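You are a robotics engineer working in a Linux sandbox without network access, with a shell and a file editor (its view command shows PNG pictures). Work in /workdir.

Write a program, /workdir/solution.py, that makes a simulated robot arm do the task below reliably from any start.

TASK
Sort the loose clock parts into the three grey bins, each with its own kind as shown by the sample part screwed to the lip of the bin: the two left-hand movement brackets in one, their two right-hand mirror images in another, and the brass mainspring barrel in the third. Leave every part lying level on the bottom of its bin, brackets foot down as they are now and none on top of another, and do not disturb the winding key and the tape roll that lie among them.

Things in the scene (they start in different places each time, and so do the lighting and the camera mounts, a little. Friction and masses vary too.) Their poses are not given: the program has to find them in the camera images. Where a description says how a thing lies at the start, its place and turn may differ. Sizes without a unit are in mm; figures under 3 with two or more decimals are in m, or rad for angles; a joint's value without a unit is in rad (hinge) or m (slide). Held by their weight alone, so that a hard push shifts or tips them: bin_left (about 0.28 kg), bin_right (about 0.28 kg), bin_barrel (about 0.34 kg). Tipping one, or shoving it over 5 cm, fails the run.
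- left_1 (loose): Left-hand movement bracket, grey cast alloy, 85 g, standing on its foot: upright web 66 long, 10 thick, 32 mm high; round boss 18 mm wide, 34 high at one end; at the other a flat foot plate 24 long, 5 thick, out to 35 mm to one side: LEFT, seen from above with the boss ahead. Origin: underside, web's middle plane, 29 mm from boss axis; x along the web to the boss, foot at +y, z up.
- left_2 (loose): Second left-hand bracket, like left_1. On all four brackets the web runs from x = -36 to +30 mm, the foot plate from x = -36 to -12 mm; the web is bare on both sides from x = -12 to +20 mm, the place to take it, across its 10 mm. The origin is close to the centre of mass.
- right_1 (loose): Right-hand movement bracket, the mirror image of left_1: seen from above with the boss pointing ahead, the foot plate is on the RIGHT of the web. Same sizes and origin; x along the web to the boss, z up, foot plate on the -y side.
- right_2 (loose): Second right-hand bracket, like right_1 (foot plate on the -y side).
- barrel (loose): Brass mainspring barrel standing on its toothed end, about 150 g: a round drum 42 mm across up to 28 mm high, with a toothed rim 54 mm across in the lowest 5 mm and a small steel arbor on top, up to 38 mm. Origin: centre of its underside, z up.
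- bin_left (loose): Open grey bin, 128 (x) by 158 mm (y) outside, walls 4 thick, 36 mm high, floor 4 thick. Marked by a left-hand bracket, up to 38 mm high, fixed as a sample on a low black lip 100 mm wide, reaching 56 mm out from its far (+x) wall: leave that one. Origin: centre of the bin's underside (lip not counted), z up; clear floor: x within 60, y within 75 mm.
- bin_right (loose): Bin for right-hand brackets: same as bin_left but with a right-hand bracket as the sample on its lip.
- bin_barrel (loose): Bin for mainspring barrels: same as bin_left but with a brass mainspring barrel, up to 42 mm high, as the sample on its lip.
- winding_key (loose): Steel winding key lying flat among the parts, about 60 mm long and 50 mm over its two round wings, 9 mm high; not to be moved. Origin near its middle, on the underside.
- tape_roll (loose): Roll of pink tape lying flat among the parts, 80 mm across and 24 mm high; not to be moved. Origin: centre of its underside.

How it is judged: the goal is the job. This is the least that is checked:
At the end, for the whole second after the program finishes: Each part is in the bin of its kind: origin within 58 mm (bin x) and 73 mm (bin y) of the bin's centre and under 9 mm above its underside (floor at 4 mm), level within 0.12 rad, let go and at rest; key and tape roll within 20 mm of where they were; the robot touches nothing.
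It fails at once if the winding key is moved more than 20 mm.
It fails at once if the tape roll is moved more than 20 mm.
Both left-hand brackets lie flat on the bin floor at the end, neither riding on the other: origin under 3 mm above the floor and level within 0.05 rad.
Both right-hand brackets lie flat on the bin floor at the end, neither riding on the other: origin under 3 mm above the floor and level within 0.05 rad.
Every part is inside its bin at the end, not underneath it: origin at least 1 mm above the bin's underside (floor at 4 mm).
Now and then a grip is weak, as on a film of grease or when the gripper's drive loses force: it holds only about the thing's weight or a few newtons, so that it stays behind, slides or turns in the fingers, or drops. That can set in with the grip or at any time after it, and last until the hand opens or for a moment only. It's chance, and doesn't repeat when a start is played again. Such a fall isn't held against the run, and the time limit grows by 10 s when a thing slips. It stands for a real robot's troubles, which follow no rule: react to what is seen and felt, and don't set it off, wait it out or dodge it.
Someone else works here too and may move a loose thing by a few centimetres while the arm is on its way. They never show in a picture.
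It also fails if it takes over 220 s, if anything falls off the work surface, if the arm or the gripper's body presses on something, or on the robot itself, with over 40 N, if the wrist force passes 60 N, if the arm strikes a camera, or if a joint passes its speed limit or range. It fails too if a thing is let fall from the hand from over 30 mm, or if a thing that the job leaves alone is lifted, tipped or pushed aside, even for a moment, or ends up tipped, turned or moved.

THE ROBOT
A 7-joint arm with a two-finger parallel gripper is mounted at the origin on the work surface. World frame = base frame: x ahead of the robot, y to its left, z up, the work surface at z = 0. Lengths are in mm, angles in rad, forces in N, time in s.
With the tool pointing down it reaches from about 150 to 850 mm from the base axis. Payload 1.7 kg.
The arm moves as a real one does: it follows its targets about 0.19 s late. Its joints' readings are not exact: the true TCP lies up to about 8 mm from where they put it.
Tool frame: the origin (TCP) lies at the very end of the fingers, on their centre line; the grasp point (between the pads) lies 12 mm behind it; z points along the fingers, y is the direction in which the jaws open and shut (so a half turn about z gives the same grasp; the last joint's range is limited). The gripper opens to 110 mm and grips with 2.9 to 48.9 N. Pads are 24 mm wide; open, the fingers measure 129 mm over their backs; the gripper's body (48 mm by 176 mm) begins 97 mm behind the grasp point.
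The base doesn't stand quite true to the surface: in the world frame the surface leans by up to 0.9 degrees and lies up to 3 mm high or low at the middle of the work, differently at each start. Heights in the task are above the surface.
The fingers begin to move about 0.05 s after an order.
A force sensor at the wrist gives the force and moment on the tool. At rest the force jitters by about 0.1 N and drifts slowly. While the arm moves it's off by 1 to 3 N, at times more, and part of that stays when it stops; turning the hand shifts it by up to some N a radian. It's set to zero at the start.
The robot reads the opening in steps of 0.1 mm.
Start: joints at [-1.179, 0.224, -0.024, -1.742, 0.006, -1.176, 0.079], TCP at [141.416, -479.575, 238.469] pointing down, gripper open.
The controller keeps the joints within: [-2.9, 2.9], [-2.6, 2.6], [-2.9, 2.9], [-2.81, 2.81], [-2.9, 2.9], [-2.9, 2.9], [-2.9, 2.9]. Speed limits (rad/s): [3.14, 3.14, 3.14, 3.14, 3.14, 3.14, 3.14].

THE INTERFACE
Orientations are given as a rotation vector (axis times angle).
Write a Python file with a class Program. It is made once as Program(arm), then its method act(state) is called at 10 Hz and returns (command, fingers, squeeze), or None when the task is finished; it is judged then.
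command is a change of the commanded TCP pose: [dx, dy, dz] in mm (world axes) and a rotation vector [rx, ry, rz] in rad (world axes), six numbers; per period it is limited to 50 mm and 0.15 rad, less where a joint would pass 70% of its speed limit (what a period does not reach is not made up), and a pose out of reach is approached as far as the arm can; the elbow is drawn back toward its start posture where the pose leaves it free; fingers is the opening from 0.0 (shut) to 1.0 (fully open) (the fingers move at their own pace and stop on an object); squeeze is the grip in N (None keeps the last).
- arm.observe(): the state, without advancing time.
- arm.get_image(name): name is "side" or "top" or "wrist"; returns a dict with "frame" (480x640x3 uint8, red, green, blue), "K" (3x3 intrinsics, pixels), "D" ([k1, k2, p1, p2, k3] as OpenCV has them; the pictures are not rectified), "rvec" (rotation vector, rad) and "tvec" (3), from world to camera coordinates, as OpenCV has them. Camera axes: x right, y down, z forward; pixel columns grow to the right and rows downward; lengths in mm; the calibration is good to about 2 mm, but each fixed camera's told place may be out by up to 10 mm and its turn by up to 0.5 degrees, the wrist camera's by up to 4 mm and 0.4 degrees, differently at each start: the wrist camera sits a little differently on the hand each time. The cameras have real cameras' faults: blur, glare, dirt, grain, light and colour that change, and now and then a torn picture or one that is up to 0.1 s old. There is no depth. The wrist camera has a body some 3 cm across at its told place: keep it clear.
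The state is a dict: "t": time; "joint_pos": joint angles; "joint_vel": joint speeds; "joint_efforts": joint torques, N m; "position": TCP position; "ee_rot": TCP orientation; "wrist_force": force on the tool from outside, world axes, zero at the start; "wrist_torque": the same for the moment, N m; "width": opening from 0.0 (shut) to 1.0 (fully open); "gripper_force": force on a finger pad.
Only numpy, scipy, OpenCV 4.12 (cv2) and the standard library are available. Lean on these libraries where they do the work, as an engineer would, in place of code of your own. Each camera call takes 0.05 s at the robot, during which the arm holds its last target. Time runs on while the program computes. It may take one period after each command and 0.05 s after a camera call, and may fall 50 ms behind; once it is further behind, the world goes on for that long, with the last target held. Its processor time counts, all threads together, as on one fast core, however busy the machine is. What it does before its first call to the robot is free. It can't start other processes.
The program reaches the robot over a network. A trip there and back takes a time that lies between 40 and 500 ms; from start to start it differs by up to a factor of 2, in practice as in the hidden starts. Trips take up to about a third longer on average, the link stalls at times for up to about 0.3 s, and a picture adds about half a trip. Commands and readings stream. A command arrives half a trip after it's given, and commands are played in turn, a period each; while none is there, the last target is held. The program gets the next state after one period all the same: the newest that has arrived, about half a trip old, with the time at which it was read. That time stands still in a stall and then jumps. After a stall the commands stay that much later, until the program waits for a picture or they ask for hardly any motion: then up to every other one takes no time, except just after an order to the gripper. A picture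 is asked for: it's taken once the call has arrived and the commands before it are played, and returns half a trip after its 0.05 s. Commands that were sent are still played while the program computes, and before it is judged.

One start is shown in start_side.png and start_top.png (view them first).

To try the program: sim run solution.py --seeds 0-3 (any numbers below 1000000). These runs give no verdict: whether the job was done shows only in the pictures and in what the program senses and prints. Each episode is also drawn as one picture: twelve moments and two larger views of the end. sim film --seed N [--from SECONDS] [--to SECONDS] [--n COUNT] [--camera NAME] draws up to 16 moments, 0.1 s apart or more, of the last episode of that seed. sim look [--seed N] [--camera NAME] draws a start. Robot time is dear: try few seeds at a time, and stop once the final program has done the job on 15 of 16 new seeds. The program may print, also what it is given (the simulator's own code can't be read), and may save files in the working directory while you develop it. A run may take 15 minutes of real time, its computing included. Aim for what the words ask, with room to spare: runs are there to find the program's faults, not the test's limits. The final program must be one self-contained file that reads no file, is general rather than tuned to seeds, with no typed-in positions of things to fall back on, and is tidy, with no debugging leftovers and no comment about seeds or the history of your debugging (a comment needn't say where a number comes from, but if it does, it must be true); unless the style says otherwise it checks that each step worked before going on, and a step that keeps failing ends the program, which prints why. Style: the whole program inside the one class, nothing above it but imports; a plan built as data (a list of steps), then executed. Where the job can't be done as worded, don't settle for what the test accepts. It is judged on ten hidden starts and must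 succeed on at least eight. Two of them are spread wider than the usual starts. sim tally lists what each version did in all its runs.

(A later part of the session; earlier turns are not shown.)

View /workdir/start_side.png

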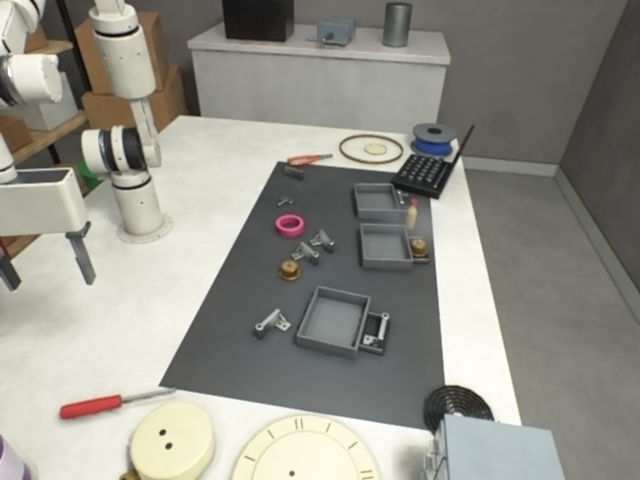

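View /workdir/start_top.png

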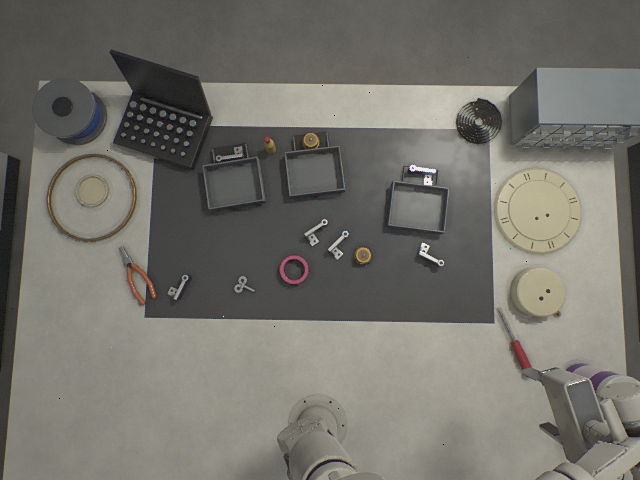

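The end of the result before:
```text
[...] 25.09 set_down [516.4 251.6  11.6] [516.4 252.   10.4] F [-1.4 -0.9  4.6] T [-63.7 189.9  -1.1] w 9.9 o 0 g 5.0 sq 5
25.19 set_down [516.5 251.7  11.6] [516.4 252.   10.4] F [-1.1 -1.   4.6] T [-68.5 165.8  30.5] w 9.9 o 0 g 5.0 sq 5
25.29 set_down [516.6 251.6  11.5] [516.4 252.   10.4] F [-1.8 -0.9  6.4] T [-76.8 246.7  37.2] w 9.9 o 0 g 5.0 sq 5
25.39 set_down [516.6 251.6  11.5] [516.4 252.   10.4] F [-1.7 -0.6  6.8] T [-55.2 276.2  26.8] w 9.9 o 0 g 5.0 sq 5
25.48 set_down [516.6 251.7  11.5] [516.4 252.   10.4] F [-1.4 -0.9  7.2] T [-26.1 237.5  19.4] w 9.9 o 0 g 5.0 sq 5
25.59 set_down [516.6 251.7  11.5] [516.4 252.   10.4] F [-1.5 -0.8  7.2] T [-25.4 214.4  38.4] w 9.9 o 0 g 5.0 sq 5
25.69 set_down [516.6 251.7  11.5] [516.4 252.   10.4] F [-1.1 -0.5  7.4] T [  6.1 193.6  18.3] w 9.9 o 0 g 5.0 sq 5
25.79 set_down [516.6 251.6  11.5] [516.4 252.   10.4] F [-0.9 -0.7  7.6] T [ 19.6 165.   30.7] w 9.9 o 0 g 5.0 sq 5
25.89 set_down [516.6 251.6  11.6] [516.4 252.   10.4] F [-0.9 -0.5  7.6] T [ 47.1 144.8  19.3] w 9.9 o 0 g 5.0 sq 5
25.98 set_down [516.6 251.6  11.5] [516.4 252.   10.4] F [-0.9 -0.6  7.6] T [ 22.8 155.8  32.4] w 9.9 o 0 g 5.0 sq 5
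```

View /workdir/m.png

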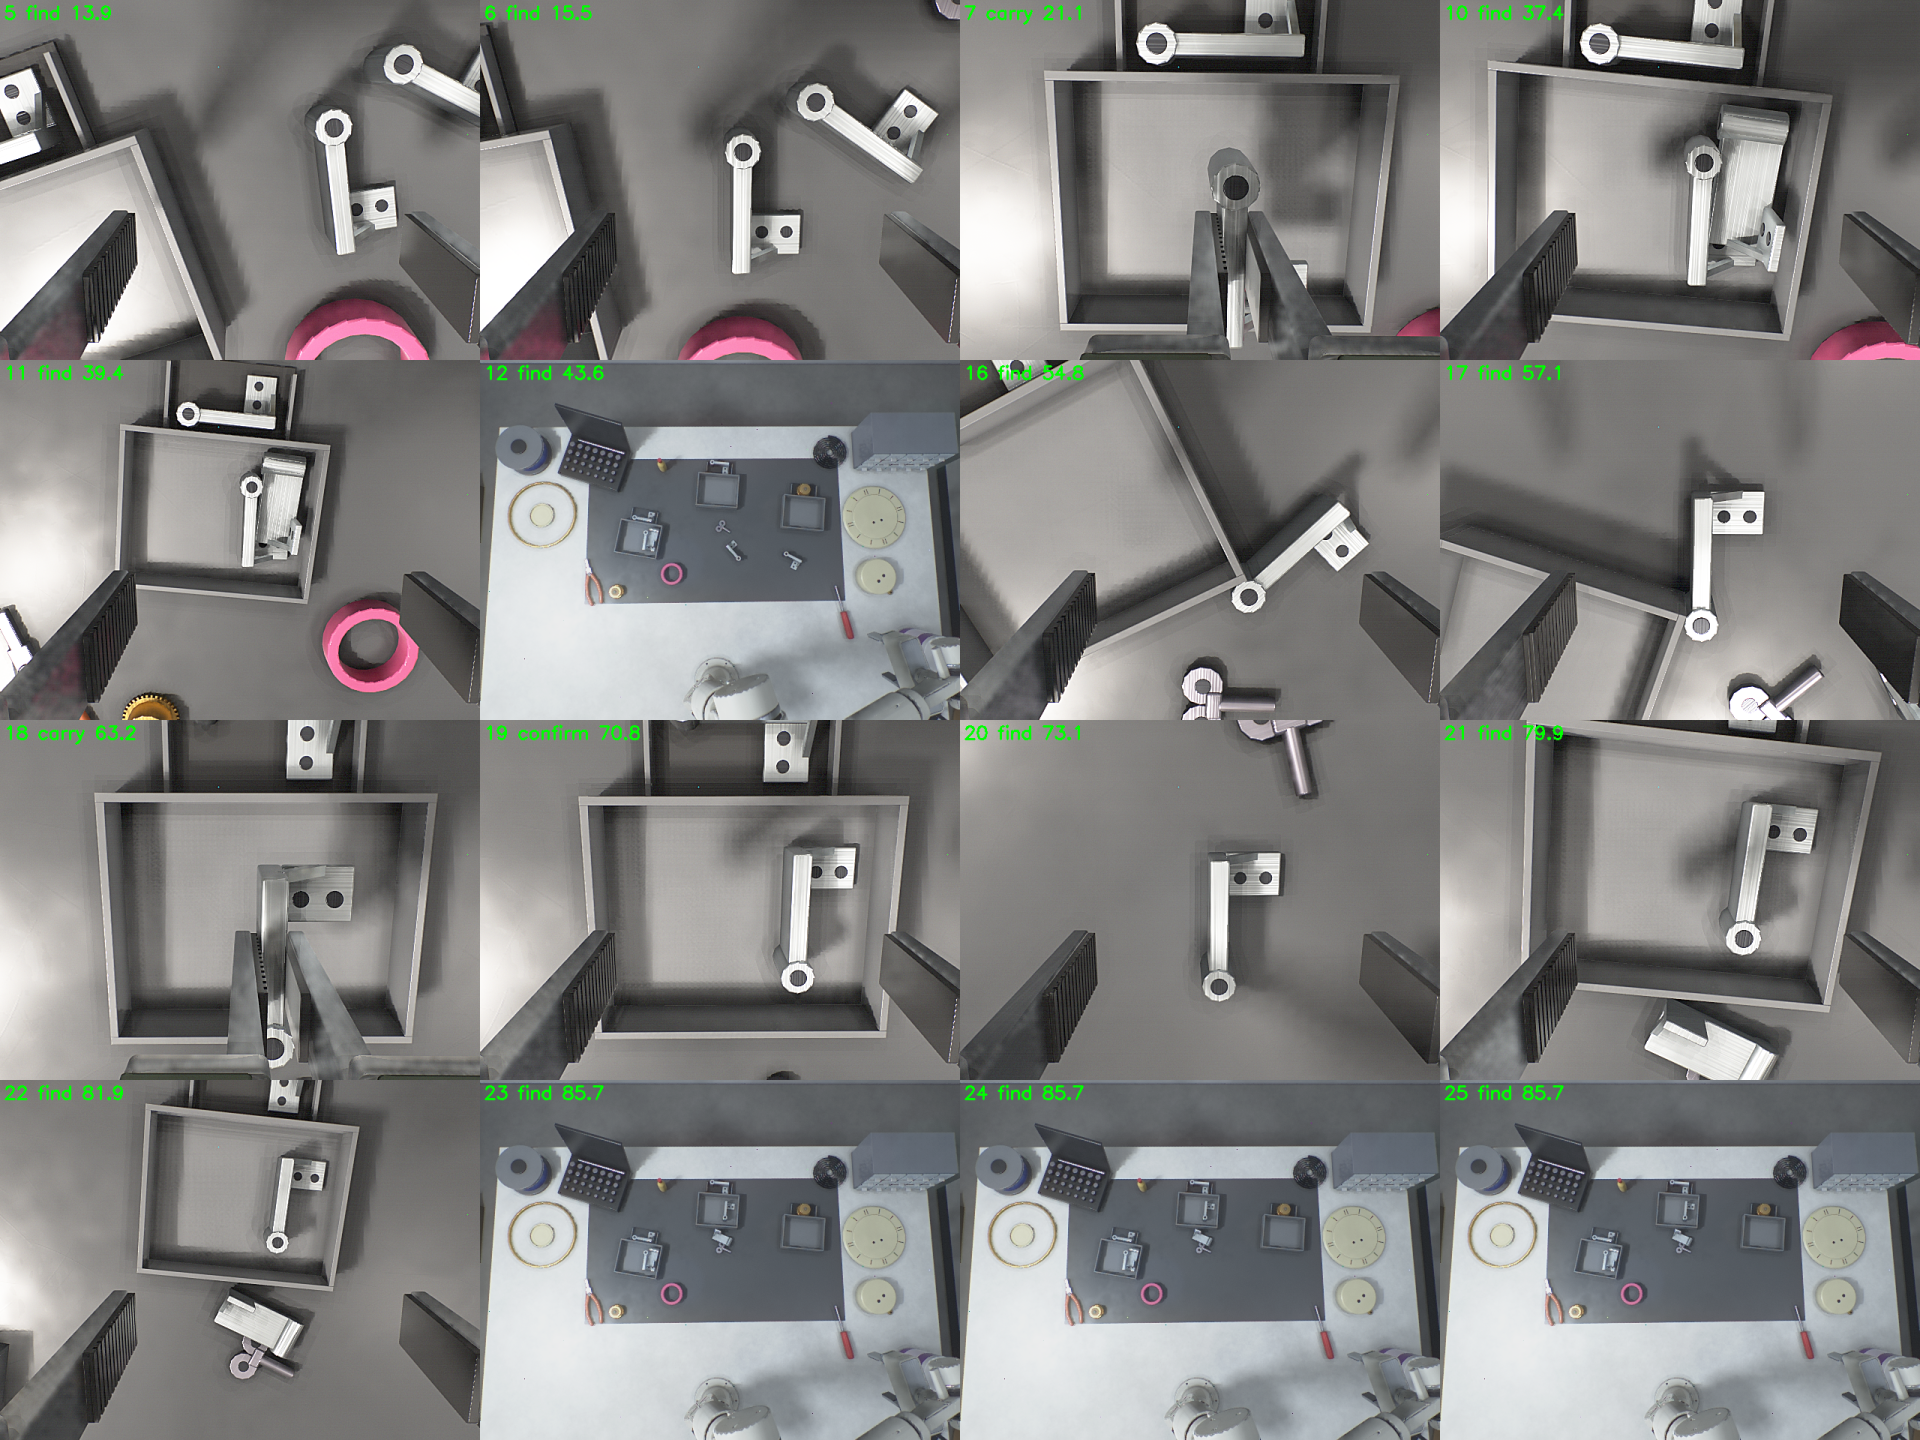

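```bash
cd /workdir; python3 dev/lg.py r1508126 | grep -E "STEP" | head -16; python3 dev/lg.py r1508126 25.4 26.1; python3 dev/lg.py r1508126 29.5 30.3; python3 - <<'E'
s=open('/workdir/solution.py').read()
def between(a,b,new):
    global s
    i=s.index(a); j=s.index(b,i); s=s[:i]+new+s[j:]
def rep(a,b):
    global s
    assert a in s,a
    s=s.replace(a,b)
between("    COUNTS =","    # ------------------------------------------------------------------ plan",'''    COUNTS = {"left": 2, "right": 2, "barrel": 1}
    MIRROR = {"left": "right", "right": "left"}
    # Ways to take a part from above: (x, y, fingertip height, yaw, width between the pads).
    # A part on its side has a level frame of its own, with the part's top toward -y (+y for "right").
    GRIPS = {
        "left": [(2, 0, 9, 0, 10), (-4, 0, 9, 0, 10)],
        "right": [(2, 0, 9, 0, 10), (-4, 0, 9, 0, 10)],
        "barrel": [(0, 0, 12, k * np.pi / 12, 42) for k in range(12)],
        "left lying": [(2, 0, 3, 0, 32), (-20, 13.5, 22, 0, 5)],
        "right lying": [(2, 0, 3, 0, 32), (-20, -13.5, 22, 0, 5)],
        "barrel lying": [(0, 0, 14, np.pi / 2, 42)],
    }
    # Rolling a lying part upright about its x axis: side its top is on, where the fingertips go,
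    # their height before and after, width between the pads, and the angle to roll.
    ROLLS = {
        "left": {"top": -1, "at": (1, 3), "before": 11.5, "after": 13, "width": 74, "angle": 1.57},
        "right": {"top": 1, "at": (1, -3), "before": 11.5, "after": 13, "width": 74, "angle": 1.57},
        "barrel": {"top": -1, "at": (0, 0), "before": 19.5, "after": 18, "width": 42, "angle": 1.8},
    }
    HEIGHTS = {"key": 9, "tape": 24}                            # the things a finger can pass over
    WORK_CENTRE, WORK_HALF = (480.0, 0.0, 0.0), (330.0, 500.0)  # what the top camera searches
    FULL_OPEN = 110.0
    FLOOR = 4.0
    HOVER, OVERVIEW = 72.0, 190.0                               # fingertips above the surface
    FREE_SPEED, CARRY_SPEED, NEAR_SPEED = 400.0, 230.0, 80.0    # peak, mm/s
    FIRM, GENTLE = 30.0, 5.0                                    # squeeze for carrying, setting down
    MAX_TRIES = 5

''')
between("        self.biases, self.heights = [], []","    def act(self",'''        self.biases, self.levels = [], []   # top-to-wrist camera offsets, measured surface points
        self.bins, self.bystanders, self.loose = {}, [], []
        self.empty_places = []              # sightings that the wrist camera did not bear out
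        self.stowed = {kind: [] for kind in self.COUNTS}    # poses relative to the bin's floor
        self.part = None                    # the part being handled
        self.in_hand = None                 # its pose relative to the hand, while it is held
        self.held_width = 0.0

    def build_plan(self):
        """A list of steps, each with its condition and the step to go back to when it fails."""
        def chosen():
            return self.part is not None

        def lying():
            return chosen() and self.part["lying"]

        cycle = [(self.find, self.unsorted), (self.make_room, lying), (self.stand_up, lying),
                 (self.grasp, chosen), (self.carry, chosen), (self.set_down, chosen), (self.confirm, chosen)]
        plan = [{"do": self.calibrate, "when": self.unsorted, "retry": 0},
                {"do": self.survey, "when": self.unsorted, "retry": 1}]
        for _ in range(sum(self.COUNTS.values())):
            first = len(plan)
            plan += [{"do": do, "when": when, "retry": first} for do, when in cycle]
        return plan + [{"do": self.report_missing, "when": self.unsorted, "retry": first}]

''')
rep('''                yield from step["do"]()
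''','''                if step["when"]():
                    yield from step["do"]()
''')
rep('''        if quality < 0.6 or np.linalg.norm(shift) > 9:
''','''        if quality < 0.6 or np.linalg.norm(shift) > 9:
            yield from self.glide(self.target + [0, 20, 0, 0, 0], self.NEAR_SPEED)
''')
rep('''        edges = []
        for side in (-1, 1):''','''        yield from self.settle()
        edges = []
        for side in (-1, 1):''')
between("    def survey(self)","    # ------------------------------------------------------------------ what is known",'''    def survey(self):
        """Finds the bins, their kinds and all loose things with the top camera."""
        yield from self.glide(self.home, self.FREE_SPEED)
        yield from self.settle()
        shots = [self.arm.get_image("top") for _ in range(3)]
        frame = np.median([shot["frame"] for shot in shots], axis=0).astype(np.uint8)
        view = self.make_view({**shots[0], "frame": frame})
        turns = np.arange(-np.pi, np.pi, 0.1)

        def seek(name, count, yaws=turns):
            return self.search(view, name, np.array(self.WORK_CENTRE), self.WORK_HALF, 2.0,
                               [0] if name in ("barrel", "tape") else yaws, count)

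        self.bins = self.label_bins(view, seek("bin", 3, np.arange(-1.2, 1.2, 0.03)))
        if not self.bystanders:
            self.bystanders = [self.thing(name, seek(name, 1)[0][1]) for name in ("tape", "key")]
        self.loose, self.part = [], None
        for kind, missing in self.unsorted().items():
            found = []
            for lying in (False, True):
                if sum(thing["score"] > 0.78 for thing in found) < missing:
                    found += [self.thing(kind, pose, lying, score)
                              for score, pose in seek(self.shape_name(kind, lying), 6) if score > 0.45]
                    found = [thing for thing in found if self.is_loose(kind, self.expected(thing))
                             and not self.ruled_out(thing)]
            self.loose += sorted(found, key=lambda thing: -thing["score"])[:missing]
        yield self.hold()
        if not self.loose:
            raise self.Setback("no loose part is in sight")

    def find(self):
        """Hovers over the next part and measures it with the wrist camera."""
        self.opening = self.FULL_OPEN
        if not self.loose:
            yield from self.survey()
        if self.part is None:
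            self.part = min(self.loose, key=lambda part: (
                part["kind"] == "barrel", np.linalg.norm(part["pose"][:2] - self.target[:2])))
        part, misses = self.part, 0
        close = part["score"] > 0.78
        for _ in range(6):
            pose, height = self.expected(part), self.HOVER if close else self.OVERVIEW
            station = np.r_[pose[:2], self.surface(pose) + height, self.choose_grip(part)["pose"][3]]
            yield from self.glide(station, self.FREE_SPEED)
            view = yield from self.look()
            sight = self.recognise(view, part["kind"], pose, 0.6 * height + 20)
            if sight:
                self.update(part, sight)
                grip = self.choose_grip(part)
                if close and np.linalg.norm(grip["pose"][:2] - station[:2]) < 30 \\
                        and abs(grip["pose"][3] - station[3]) < 0.4:
                    if grip["room"] < 2 and self.is_at_home(part):
                        yield from self.confirm()
                    return
            else:
                misses += 1
                if misses == 3:
                    break
            close = sight is not None
        if part["rough"]:
            self.empty_places.append(part)
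        self.loose, self.part = [], None
        raise self.Setback(f"the {part['kind']} part is not where it was last seen")

    def make_room(self):
        """Moves a part that has fallen over to a free place, lying along the arm's reach."""
        sweep, obstacles = self.patch(-60, 60, -62, 62), self.obstacles()

        def room(pose):
            return obstacles.query(self.placed_points(sweep, pose))[0].min()

        pose = self.part["pose"]
        across = abs(np.sin(pose[3] - self.bearing(pose)))
        if room(pose) > 6 and across < 0.4 and 350 < np.linalg.norm(pose[:2]) < 560:
            return
        places = [np.array([x, y, 0.0, self.bearing((x, y))])
                  for x in range(360, 521, 20) for y in range(-300, 301, 20)]
        place = max(places, key=lambda p: min(room(p), 25) - 0.02 * np.linalg.norm(p[:2] - pose[:2]))
        place[2] = self.surface(place)
        yield from self.grasp()
        yield from self.lift()
        spot = min((self.hand_for(place + [0, 0, 0, k * np.pi]) for k in (-1, 0, 1)),
                   key=lambda hand: abs(hand[3] - place[3]) + 0.1 * abs(hand[3] - self.target[3]))
        yield from self.glide([*spot[:2], self.target[2], spot[3]], self.CARRY_SPEED, self.check_held)
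        yield from self.put(spot)
        yield from self.rise()
        yield from self.find()

    def stand_up(self):
        """Takes a lying part with the hand leaning one way and sets it down leaning the other."""
        part = self.part
        roll, pose = self.ROLLS[part["kind"]], part["pose"]
        xy = self.placed_points(np.array(roll["at"]), pose)
        yaw = min(self.yaws_in_range(pose[3] + np.pi / 2, pose, 2.1), key=lambda a: abs(a - self.target[3]))
        lean = roll["angle"] / 2 * roll["top"] * np.sign(np.sin(yaw - pose[3]))

        def hand(height, tilt):
            return np.r_[xy, pose[2] + height, yaw, tilt]

        yield from self.glide(hand(self.HOVER, 0), self.NEAR_SPEED)
        self.opening = roll["width"] + 22
        yield from self.glide(hand(self.HOVER, lean), self.NEAR_SPEED)
        yield from self.settle()
        yield from self.take(hand(roll["before"], lean), roll["width"], 8)
        yield from self.glide(hand(roll["after"] + 20, lean), self.NEAR_SPEED)
        yield from self.glide(hand(roll["after"] + 20, -lean), self.NEAR_SPEED, turn_rate=0.6)
        yield from self.touch_down(hand(roll["after"], -lean), (1, 2.5))
        self.opening = roll["width"] + 22
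        yield from self.await_fingers()
        part["lying"] = False
        yield from self.rise()
        yield from self.find()
        if self.part and self.part["lying"]:
            raise self.Setback("the part is still on its side")

    def grasp(self):
        """Takes the part from above; where room is short the fingers feel their way down."""
        part = self.part
        grip = self.choose_grip(part)
        goal, self.opening = grip["pose"], grip["opening"]
        above = part["pose"][2] + (60 if part["lying"] else 46)
        yield from self.glide([*goal[:2], above, goal[3]], self.NEAR_SPEED)
        yield from self.await_fingers()
        if grip["room"] < 4:
            feel = part["pose"][2] + 40 - goal[2]
        else:
            feel = 12 if part["lying"] or part["score"] < 0.78 else 0
        yield from self.take(np.r_[goal, 0], grip["width"], feel)
        self.in_hand = self.relative(self.target, part["pose"])

    def carry(self):
        """Brings the part over a free spot in its bin and measures the bin."""
        goal = self.bins[self.part["kind"]]
        yield from self.lift()
        for height in (self.HOVER, self.HOVER, self.HOVER + 50):
            spot = self.choose_spot()
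            yield from self.glide([*spot[:2], self.expected(goal)[2] + height, spot[3]],
                                  self.CARRY_SPEED, self.check_held)
            view = yield from self.look(self.check_held)
            if self.measure_bin(view, goal):
                return
        self.loose = []
        raise self.Setback("the bin is not where it was last seen")

    def set_down(self):
        """Puts the part on the floor of its bin."""
        spot = self.choose_spot()
        yield from self.glide([*spot[:2], self.target[2], spot[3]], self.NEAR_SPEED, self.check_held)
        yield from self.put(spot)

    def confirm(self):
        """Looks into the bin: the parts in it must stand on its floor, apart and clear of the walls."""
        part, kind = self.part, self.part["kind"]
        goal = self.bins[kind]
        yield from self.rise()
        self.opening = self.FULL_OPEN
        before, inside = len(self.stowed[kind]), []
        for back in (0, 20, -15):
            yield from self.glide(self.compose(self.expected(goal), np.array([-back, 0, self.HOVER + 10, 0])),
                                  self.CARRY_SPEED)
            view = yield from self.look()
            self.measure_bin(view, goal)
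            floor = self.floor_of(kind)
            seen = [self.relative(floor, sight["pose"]) for sight in self.locate(view, kind, floor, 65)]
            inside = max(inside, [pose for pose in seen if self.lies_well(kind, pose, seen)], key=len)
            if len(inside) > before:
                break
        self.stowed[kind] = inside
        if self.is_loose(kind, part["pose"]) and len(inside) <= before:
            raise self.Setback(f"the {kind} part does not lie properly in its bin")
        self.loose = [other for other in self.loose if other is not part and other["kind"] in self.unsorted()]
        self.part = None

    def report_missing(self):
        """Reached only when the bins hold fewer parts than they should."""
        yield self.hold()
        raise self.Setback(f"parts are missing from their bins: {self.unsorted()}")

    # ------------------------------------------------------------------ handling

    def take(self, goal, width, feel):
        """Goes down, the last `feel` mm in short steps, shuts the fingers and checks their width."""
        guard = self.force_guard(10)
        for height in np.linspace(feel, 0, int(np.ceil(feel / 4)) + 1):
            yield from self.glide(goal + [0, 0, height, 0, 0], self.NEAR_SPEED, guard)
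            yield from self.await_rest(guard)
        self.opening, self.squeeze, self.held_width = 0.0, self.FIRM, width
        yield from self.await_fingers()
        if abs(self.width() - width) > 3:
            raise self.Setback(f"the fingers shut to {self.width():.1f} mm, not {width} mm")

    def lift(self):
        height = self.part["pose"][2] + self.HOVER - 9 - self.in_hand[2]
        yield from self.glide([*self.target[:2], height, self.target[3]], 1.5 * self.NEAR_SPEED, self.check_held)

    def put(self, spot):
        """Sets the held part down with the hand at the spot, and lets go."""
        yield from self.glide(spot + [0, 0, 26, 0], self.NEAR_SPEED, self.check_held)
        self.check_held()
        touched = yield from self.touch_down(np.r_[spot, 0], (1.5, 4, 6)[:1 if self.part["lying"] else 3])
        self.check_held()
        self.part["pose"] = self.compose(spot, self.in_hand)
        self.in_hand, self.opening = None, self.held_width + 16
        yield from self.await_fingers()
        if not touched:
            print(f"{self.state['t']:.1f} s: no contact was felt when setting down")

    def touch_down(self, goal, presses):
        """Lowers in a gentle grip, in which the part can seat itself, until it is felt to touch."""
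        self.squeeze = self.GENTLE
        yield from self.await_rest()
        unloaded, guard = self.state["wrist_force"][2], self.force_guard(25)
        for press in presses:
            yield from self.glide(goal - [0, 0, press, 0, 0], self.NEAR_SPEED / 2.5, guard)
            yield from self.await_rest(guard)
            if self.state["wrist_force"][2] - unloaded > 2:
                return True
            if self.width() < self.held_width - 4:
                break
        return False

    def rise(self):
        """Straight up to hovering height, then the hand upright."""
        height = max(self.target[2], self.surface(self.target) + self.HOVER)
        yield from self.glide([*self.target[:2], height, *self.target[3:]], 1.5 * self.NEAR_SPEED)
        yield from self.glide(self.target[:4], self.NEAR_SPEED)

    def back_off(self):
        """Frees the hand after a setback; a part still held goes back to where it was taken."""
        if self.in_hand is not None and self.width() > self.held_width - 4:
            spot = self.hand_for(self.part["pose"])
            spot[3] = self.yaws_in_range(spot[3], spot, np.pi, 2 * np.pi)[0]
            yield from self.rise()
            yield from self.glide([*spot[:2], self.target[2], spot[3]], self.CARRY_SPEED)
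            self.squeeze = self.GENTLE
            yield from self.glide(spot, self.NEAR_SPEED / 2)
            yield from self.await_rest()
        self.in_hand = None
        if self.opening == 0:
            self.opening = min(self.width() + 14, self.FULL_OPEN)
            yield from self.await_fingers()
        yield from self.rise()
        if not self.loose:
            self.part = None

''')
between("    @staticmethod\n    def thing","    def label_bins",'''    @staticmethod
    def thing(kind, pose, lying=False, score=1.0, rough=True):
        """`score` says how well it matched; `rough` marks a pose that comes from the top camera."""
        return {"kind": kind, "pose": pose, "lying": lying, "score": score, "rough": rough}

    @staticmethod
    def shape_name(kind, lying):
        return kind + " lying" if lying else kind

    def unsorted(self):
        """How many parts of each kind are not yet in their bin."""
        return {kind: count - len(self.stowed[kind])
                for kind, count in self.COUNTS.items() if len(self.stowed[kind]) < count}

    def expected(self, thing):
        """Where the wrist camera should find a thing."""
        pose = thing["pose"].copy()
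        if thing["rough"]:
            if self.biases:
                pose[:2] += np.median(self.biases, axis=0)
            pose[2] = self.surface(pose)
        return pose

    def update(self, thing, sight):
        """Takes over a wrist camera sighting, learning the surface and the top camera's offset."""
        pose = sight["pose"]
        if thing["rough"] and not sight["lying"]:
            if np.linalg.norm(pose[:2] - self.expected(thing)[:2]) < 22:
                self.biases.append(pose[:2] - thing["pose"][:2])
            if thing["kind"] == "bin" or thing["kind"] in self.MIRROR and sight["score"] > 0.78:
                self.levels.append(pose[:3])
        thing.update(sight)

    def surface(self, place):
        """Height of the work surface as the arm reads it: a plane through the measured things."""
        if not self.levels:
            return 0.0
        points = np.array(self.levels)
        rows = np.c_[np.ones(len(points)), points[:, :2] - place[:2]]
        rows = np.vstack([rows, [0, 70, 0], [0, 0, 70]])
        return np.linalg.lstsq(rows, np.r_[points[:, 2], 0, 0], rcond=None)[0][0]

    def floor_of(self, kind):
        return self.expected(self.bins[kind]) + [0, 0, self.FLOOR, 0]

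    def support(self, pose):
        """Height of what a thing at this place stands on: a bin's floor or the surface."""
        for floor in map(self.floor_of, self.bins):
            if np.all(np.abs(self.relative(floor, pose)[:2]) < (60, 75)):
                return floor[2]
        return self.surface(pose)

''')
between("    def measure_bin","    # ------------------------------------------------------------------ motion",'''    def measure_bin(self, view, goal):
        pose = self.expected(goal)
        _, guess = self.search(view, "bin", pose, (60, 60), 2.0, pose[3] + np.arange(-0.45, 0.46, 0.03), 1)[0]
        quality, fitted = self.fit_pose(view, "bin", guess)
        if quality > 0.5:
            self.update(goal, self.thing("bin", fitted, score=quality, rough=False))
        return quality > 0.5

    def recognise(self, view, kind, near, radius):
        """The loose part of a kind nearest to a place; fallen ones are tried if none stands there."""
        near = np.r_[near[:2], self.support(near), 0]

        def loose(sights):
            return [sight for sight in sights if self.is_loose(kind, sight["pose"])]

        def distance(sight):
            return np.linalg.norm(sight["pose"][:2] - near[:2])

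        sights = loose(self.locate(view, kind, near, radius))
        if not any(sight["score"] > 0.78 and distance(sight) < 45 for sight in sights):
            for lying in (False, True):
                sights += loose(self.locate(view, kind, near, radius, lying, leaning=True))
        return max(sights, key=lambda sight: sight["score"] - distance(sight) / 250, default=None)

    def is_loose(self, kind, pose):
        """False for the samples and for parts that have been put away."""
        for label in self.bins:
            local = self.relative(self.floor_of(label), pose)
            if 68 < local[0] < 118 and abs(local[1]) < 25:
                return False
            if any(np.linalg.norm(local[:2] - stowed[:2]) < 12 for stowed in self.stowed[label]):
                return False
        return True

    def ruled_out(self, thing):
        return any(other["kind"] == thing["kind"] and np.linalg.norm(other["pose"][:2] - thing["pose"][:2]) < 20
                   for other in self.empty_places)

    def is_at_home(self, part):
        local = self.relative(self.floor_of(part["kind"]), part["pose"])
        return not part["lying"] and self.lies_well(part["kind"], local, self.stowed[part["kind"]])

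    def lies_well(self, kind, pose, others):
        """Judges the pose of an upright part, given relative to the bin's floor."""
        points = self.cover(kind, pose)
        apart = all(cKDTree(self.cover(kind, other)).query(points)[0].min() > 2.2
                    for other in others if other is not pose)
        return apart and abs(pose[2]) < 5 and np.all(np.abs(points) < (62, 77))

    def obstacles(self, level=0):
        """Points covering all that stands higher than a level, except the part being handled."""
        things = [*self.bins.values(), *self.bystanders, *(p for p in self.loose if p is not self.part)]
        points = [self.cover(self.shape_name(thing["kind"], thing["lying"]), self.expected(thing))
                  for thing in things if self.HEIGHTS.get(thing["kind"], np.inf) > level]
        points += [self.cover(kind, self.compose(self.floor_of(kind), pose))
                   for kind, poses in self.stowed.items() for pose in poses]
        return cKDTree(np.vstack(points))

    def choose_grip(self, part):
        """The hand pose and opening that leave the fingers most room."""
        pose, options = self.expected(part), []
        grips = self.GRIPS[self.shape_name(part["kind"], part["lying"])]
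        obstacles = {height: self.obstacles(height - 6) for height in {grip[2] for grip in grips}}
        for rank, (*offset, width) in enumerate(grips):
            hand = self.compose(pose, np.array(offset, float))
            for yaw, margin in itertools.product(self.yaws_in_range(hand[3], hand, 1.8), (26, 18, 12, 7)):
                turned = np.r_[hand[:3], yaw]
                fingers = self.placed_points(self.finger_points(width + margin), turned)
                room = obstacles[offset[2]].query(fingers)[0].min()
                merit = min(room, 16) + 3 * min(room, margin / 2) - 2 * abs(yaw - self.target[3]) - 0.05 * rank
                options.append({"pose": turned, "opening": width + margin, "width": width,
                                "room": room, "merit": merit})
        return max(options, key=lambda option: option["merit"])

    def choose_spot(self):
        """The hand pose that sets the held part down in its bin with room around it."""
        kind = self.part["kind"]
        floor, obstacles, options = self.floor_of(kind), self.obstacles(), []
        points = np.vstack([self.cover(kind, self.in_hand), self.finger_points(self.held_width + 16)])
        middle = np.r_[(points.min(axis=0) + points.max(axis=0)) / 2, self.in_hand[2], 0]
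        wanted = 0 if kind == "barrel" else 35
        for x, y, yaw in itertools.product(range(-30, 31, 10), range(-45, 46, 5), (0, -np.pi / 2)):
            turn = yaw * np.sign(floor[3] - self.bearing(floor))
            spot = self.compose(self.compose(floor, np.array([x, y, 0, turn])), -middle)
            room = obstacles.query(self.placed_points(points, spot))[0].min()
            detour = np.linalg.norm(spot[:2] - self.target[:2])
            options.append((min(room, 10) - 0.05 * (abs(x) + abs(abs(y) - wanted)) + yaw - 0.002 * detour, spot))
        return max(options, key=lambda option: option[0])[1]

    def hand_for(self, pose):
        """The hand pose that brings the held part to a pose."""
        return self.compose(pose, self.relative(self.in_hand, np.zeros(4)))

''')
between("    def pause(self","    def glide","")
rep("def glide(self, goal, speed, watch=None):","def glide(self, goal, speed, watch=None, turn_rate=1.2):")
rep("turn / 1.3)","turn / turn_rate)")
between("    def travel(self","    def settle","")
rep("def await_rest(self, watch):","def await_rest(self, watch=None):")
rep('''            watch()
            yield self.hold()
            if self.state["t"] > last["t"]:''','''            yield self.hold()
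            if watch:
                watch()
            if self.state["t"] > last["t"]:''')
between("    def check_held","    # ------------------------------------------------------------------ vision",'''    def check_held(self):
        if self.width() < self.held_width - 4:
            pose = self.compose(self.measured(), self.in_hand)
            self.part.update(pose=np.r_[pose[:2], self.support(pose), pose[3]], score=0.0)
            self.in_hand = None
            raise self.Setback("the part slipped out of the fingers")

''')
between("    @staticmethod\n    def channel","    def search(",'''    @staticmethod
    def channel(name):
        return {"barrel": "brass", "barrel lying": "brass", "tape": "pink"}.get(name, "grey")

    def locate(self, view, kind, near, radius, lying=False, leaning=False):
        """All parts of a kind that are seen around a place and fit better than their mirror image."""
        name = self.shape_name(kind, lying)
        yaws = [0] if name == "barrel" else np.arange(-np.pi, np.pi, 0.07)
        sights = []
        for score, guess in self.search(view, name, near, (radius, radius), 1.5, yaws, 3):
            if score < 0.3:
                continue
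            quality, pose = self.fit_pose(view, name, guess, leaning)
            if quality < 0.6 or any(np.linalg.norm(pose[:2] - sight["pose"][:2]) < 10 for sight in sights):
                continue
            if kind not in self.MIRROR or quality > self.fit_pose(
                    view, self.shape_name(self.MIRROR[kind], lying), pose, leaning)[0]:
                sights.append(self.thing(kind, pose, lying, quality - 0.1 * leaning, rough=False))
        return sights

''')
rep("        for z in np.unique(edges[:, 2]):","        levels = 3 * np.round(edges[:, 2] / 3)\n        for z in np.unique(levels):")
rep("in zip(edges[:, 2], cells","in zip(levels, cells")
between("    def fit_pose","    def fit_edges",'''    def fit_pose(self, view, name, guess, leaning=False):
        """The best (quality, pose) near a guess; a leaning part may also tilt about its middle."""
        edges, channel = self.shapes[name], self.channel(name)

        def level(pose):
            return self.placed_edges(edges, pose)

        def tilted(values):
            tilt, middle = Rotation.from_rotvec([*values[4:], 0]).as_matrix().T, np.array([0, 0, 18])
            return self.placed_edges(np.c_[(edges[:, :3] - middle) @ tilt + middle, edges[:, 3:] @ tilt], values[:4])

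        if leaning:
            quality, values = self.fit_edges(view, channel, tilted, np.r_[guess, 0, 0],
                                             np.array([30, 30, 1.5, 1, 0.15, 0.15]), (12, 7, 4, 2.5))
            return quality, values[:4]
        if name == "barrel":
            return self.fit_edges(view, channel, level, guess, np.array([30, 30, 1, 0.01]))
        # Parallel edges can be mistaken for each other, so several depths along the line of sight are tried.
        ray = guess[:3] + [0, 0, 30] - view["eye"]
        return max((self.fit_edges(view, channel, level, guess + np.r_[ray * lift / ray[2], 0],
                                   np.array([30, 30, 10, 1])) for lift in (0, -6, 6)), key=lambda fit: fit[0])

''')
rep('''            along /= np.linalg.norm(along, axis=1, keepdims=True)
''','''            scale = np.linalg.norm(along, axis=1)
            along /= scale[:, None]
''')
rep("np.abs(error(values)) < 1.3)","np.abs(error(values)) < 0.65 * np.median(scale))")
rep('''    @staticmethod
    def placed_points''','''    @staticmethod
    def bearing(place):
        return np.arctan2(place[1], place[0])

    def yaws_in_range(self, yaw, place, limit, period=np.pi):
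        """The equivalents of a hand yaw that keep the last joint near its middle at a place."""
        return [a for a in yaw + period * np.arange(-4, 5) if abs(a - self.bearing(place)) <= limit]

    @staticmethod
    def placed_points''')
rep('''        return {"left": left, "right": left * [1, -1], "barrel": self.disc(27), "tape": self.disc(40),
''','''        lying = self.patch(-38, 38, -18, 18)
        return {"left": left, "right": left * [1, -1], "barrel": self.disc(27), "tape": self.disc(40),
                "left lying": lying, "right lying": lying, "barrel lying": self.patch(-27, 27, -24, 24),
''')
between("        square = np.array","                \"tape\": np.vstack",'''        lying = np.vstack([
            path(12, [(-36, -6), (-36, -15.7), (19, -15.7)]), path(12, [(19, 15.7), (-10, 15.7)]),
            path(15, [(23, -18), (36, -18), (36, 16), (23, 16)]),
            path(40, [(-14.5, 11.3), (-14.5, 15.7), (-37.5, 15.7), (-37.5, 11.3), (-14.5, 11.3)], 2)])
        barrel_lying = np.vstack([path(24, [(-21, 10), (-21, -10)]), path(24, [(21, -10), (21, 10)])])
        square, mirror = np.array([(-1, -1), (1, -1), (1, 1), (-1, 1), (-1, -1)]), [1, -1, 1, -1, 1, 1]
        return {"left": left, "right": left * mirror, "left lying": lying, "right lying": lying * mirror,
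                "barrel": np.vstack([ring((0, 0, 28), 20.45), ring((0, 0, 33), 4.5, False)]),
                "barrel lying": barrel_lying, "key": key,
''')
open('/workdir/solution.py','w').write(s)

w=open('/workdir/dev/wrap.txt').read()
i=w.index("    def fit_edges"); j=w.index("    def dump")
w=w[:i]+'''    def fit_pose(s,view,name,guess,leaning=False):
        r=super().fit_pose(view,name,guess,leaning)
        if r[0]>.45: s.say('   fit',len(s.ims)-1,name,'lean' if leaning else '',round(r[0],2),r[1])
        return r
    def label_bins(s,view,found):
        s.say('binscores',np.array([f[0] for f in found])); return super().label_bins(view,found)
    def update(s,th,sight):
        d=sight['pose']-s.expected(th)
        if np.linalg.norm(d[:2])>14 and s.biases: print(f"{s.state['t']:.1f} moved?",th['kind'],th['rough'],d)
        super().update(th,sight)
'''+w[j:]
open('/workdir/dev/wrap.txt','w').write(w)
E
cat > dev/tip.txt <<'E'
Plain=Program
class Program(Plain):
    """development only: lays each kind of part on its side once, by the reverse of stand_up"""
    KINDS=('left','right','barrel'); STOP=False
    def __init__(s,arm):
        super().__init__(arm); s.tipped=set()
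        for i,st in enumerate(s.plan):
            if st['do'].__name__=='find': st['do']=s.wrapstep(s.find_and_tip)
    def find_and_tip(s):
        yield from s.find()
        part=s.part
        if not part or part['kind'] in s.tipped or part['kind'] not in s.KINDS: return
        s.tipped.add(part['kind'])
        if part['kind']=='barrel': part['pose'][3]=s.bearing(part['pose'])
        else:
            ob=s.obstacles(); sw=s.patch(-60,60,-62,62)
            pl=max([np.array([x,y,0.,s.bearing((x,y))]) for x in range(380,521,20) for y in range(-280,281,20)],key=lambda p:ob.query(s.placed_points(sw,p))[0].min()); pl[2]=s.surface(pl)
            yield from s.grasp(); yield from s.lift()
            spot=min((s.hand_for(pl+[0,0,0,k*np.pi+.7]) for k in (-1,0,1)),key=lambda h:abs(h[3]-pl[3]))
            yield from s.glide([*spot[:2],s.target[2],spot[3]],230); yield from s.put(spot); yield from s.rise()
        roll,pose=s.ROLLS[part['kind']],part['pose']
        yaw=min(s.yaws_in_range(pose[3]+np.pi/2,pose,1.7),key=lambda a:abs(a-s.target[3]))
        lean=roll['angle']/2*roll['top']*np.sign(np.sin(yaw-pose[3]))
        xy=s.placed_points(np.array([1,-2*roll['top']*(part['kind']!='barrel')]),pose)
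        hand=lambda h,t:np.r_[xy,pose[2]+h,yaw,t]
        s.opening=roll['width']+22
        yield from s.glide(hand(72,0),80); yield from s.glide(hand(72,-lean),80); yield from s.settle()
        yield from s.take(hand(roll['after'],-lean),roll['width'],0)
        yield from s.glide(hand(36,-lean),80); yield from s.glide(hand(36,lean),80,turn_rate=.6)
        yield from s.touch_down(hand(roll['before']+2,lean),(0,))
        s.opening=roll['width']+22; yield from s.await_fingers(); yield from s.rise()
        print('%.1f TIPPED'%s.state['t'],part['kind'],pose,yaw)
        part['score']=0
        if s.STOP:
            s.opening=110
            for dy,h in ((0,72),(1.57,72),(.7,190)):
                b=s.bearing(pose); yield from s.glide([*xy,pose[2]+h,b-dy],200); yield from s.look()
            s.loose=[p for p in s.loose if p['kind']!=part['kind']]; s.part=None
            if not s.loose:
                yield from s.glide(s.home,400); yield from s.settle(); s.arm.get_image('top'); s.stowed={k:[0,0] for k in s.stowed}
        else: yield from s.find()
E
(cat dev/tip.txt; echo "Program.STOP=True") > dev/tip0.txt; bash dev/run.sh 4 dev/tip0.txt
```

```text
0.0 STEP calibrate None w=110.0 [ 141.38 -479.27  238.22   -1.28    0.  ]
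0.5 STEP survey None w=110.0 [ 141.38 -479.27  238.22   -1.28    0.  ]
3.2 STEP find None w=110.0 [ 141.38 -479.27  238.22   -1.28    0.  ]
5.9 STEP grasp right w=110.0 [ 378.   -374.     72.     -2.44    0.  ]
8.8 STEP carry right w=9.8 [ 362.78 -379.88    1.92   -2.44    0.  ]
13.5 STEP set_down right w=9.8 [ 596.31 -240.59   64.92   -0.18    0.  ]
19.6 STEP confirm right w=24.9 [ 591.69 -273.47    4.38   -0.19    0.  ]
24.6 STEP find right w=110.0 [ 596.11 -244.79   74.38   -0.19    0.  ]
27.0 STEP grasp right w=110.0 [480.21 -62.69  64.43  -0.14   0.  ]
30.0 STEP carry right w=9.8 [483.94 -61.75   2.92  -0.18   0.  ]
33.5 STEP set_down right w=9.9 [ 596.17 -245.01   64.81   -0.19    0.  ]
37.1 STEP confirm right w=25.7 [ 604.85 -204.92    4.81   -0.19    0.  ]
39.5 STEP find right w=110.0 [ 596.25 -245.02   74.81   -0.19    0.  ]
42.1 STEP grasp left w=110.0 [454.31  56.62  66.42  -0.64   0.  ]
45.0 STEP carry left w=9.8 [475.26  45.56   4.39  -0.62   0.  ]
48.7 STEP set_down left w=9.8 [545.14 276.91  68.14  -0.18   0.  ]
25.42 find [ 571.7 -205.5   72. ] [483.  -67.1  64.7] F [ 0.5 -0.  -0.2] T [-44.7 -14.8 -11.6] w 110.0 o 110 g 0.0 sq 7
25.52 find [ 556.9 -181.4   70.9] [480.2 -62.7  64.4] F [-0.4  0.1  0.2] T [-24.5  -4.3   0.8] w 110.0 o 110 g 0.0 sq 7
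25.62 find [ 540.3 -154.5   69.6] [480.2 -62.7  64.4] F [-0.1  0.8 -0. ] T [-8.7  2.3 -0.9] w 110.0 o 110 g 0.0 sq 7
25.71 find [ 524.7 -129.7   68.4] [480.2 -62.7  64.4] F [-0.5  0.3  1. ] T [23.2  2.1  3.3] w 110.0 o 110 g 0.0 sq 7
25.82 find [ 507.7 -103.2   67.1] [480.2 -62.7  64.4] F [-0.7  1.2 -0.1] T [32.3 29.1 -1.7] w 110.0 o 110 g 0.0 sq 7
25.92 find [495.1 -84.   66.1] [480.2 -62.7  64.4] F [ 0.5  0.4 -0.9] T [51.9 24.9 -8.4] w 110.0 o 110 g 0.0 sq 7
26.02 find [486.8 -71.5  65.4] [480.2 -62.7  64.4] F [-0.6  0.9  0.3] T [38.3 45.4 -2.3] w 110.0 o 110 g 0.0 sq 7
29.57 grasp [483.9 -61.7   2.7] [483.9 -61.7   2.9] F [-0.2  0.4  0.1] T [ -2.8 -20.5   6.7] w 35.8 o 0 g 0.0 sq 30
29.66 grasp [483.8 -61.7   2.6] [483.9 -61.7   2.9] F [-0.1  0.2  0.2] T [-23.5  -2.8  -0.3] w 26.1 o 0 g 0.0 sq 30
29.76 grasp [483.7 -61.7   2.5] [483.9 -61.7   2.9] F [-0.3  0.3  0. ] T [-37.8   1.7  -4.8] w 10.8 o 0 g 0.0 sq 30
29.87 grasp [483.7 -61.7   2.5] [483.9 -61.7   2.9] F [0.1 0.3 1.1] T [ 12.6 -82.   15.1] w 9.8 o 0 g 30.0 sq 30
29.97 carry [483.6 -61.7   2.5] [483.9 -61.7   5.3] F [-0.2  0.1  1.7] T [  3.9 -60.2 -11.2] w 9.8 o 0 g 22.5 sq 30
30.07 carry [483.6 -61.7   2.5] [483.9 -61.7  12.1] F [0.4 0.4 1. ] T [  9.8 -69.1   0.3] w 9.9 o 0 g 11.3 sq 30
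30.17 carry [483.5 -61.7   2.4] [483.9 -61.7  22.4] F [-0.1  0.4  1.5] T [  4.6 -28.8  -4.2] w 9.9 o 0 g 11.2 sq 30
30.26 carry [483.5 -61.7   2.4] [483.9 -61.7  34.4] F [-0.4  0.5  1. ] T [19.5 77.3 -1.5] w 9.9 o 0 g 11.2 sq 30
seed 4: ran (104.33 s, 1.32 s of it while the program computed)
  peaks (forces smoothed over 0.04 s; joint_speed as a share of its limit): {'wrist_N': 22.32, 'joint_speed': 0.6}
  printed:
    tag r85fadf
    30.1 TIPPED left [ 380.   -280.      0.2    -3.08] -1.5058230621852102
    67.3 TIPPED right [380.   120.     0.61   1.01] -0.5649174553900442
    92.2 TIPPED barrel [ 420.76 -148.46    0.58   -0.34] -1.9099936786963585
    102.6 s: all parts are in their bins
    {'left': [0, 0], 'right': [0, 0], 'barrel': [0, 0]}
seed 4 drawn, picture: /workdir/pics/film_9_4.png
1 run
```

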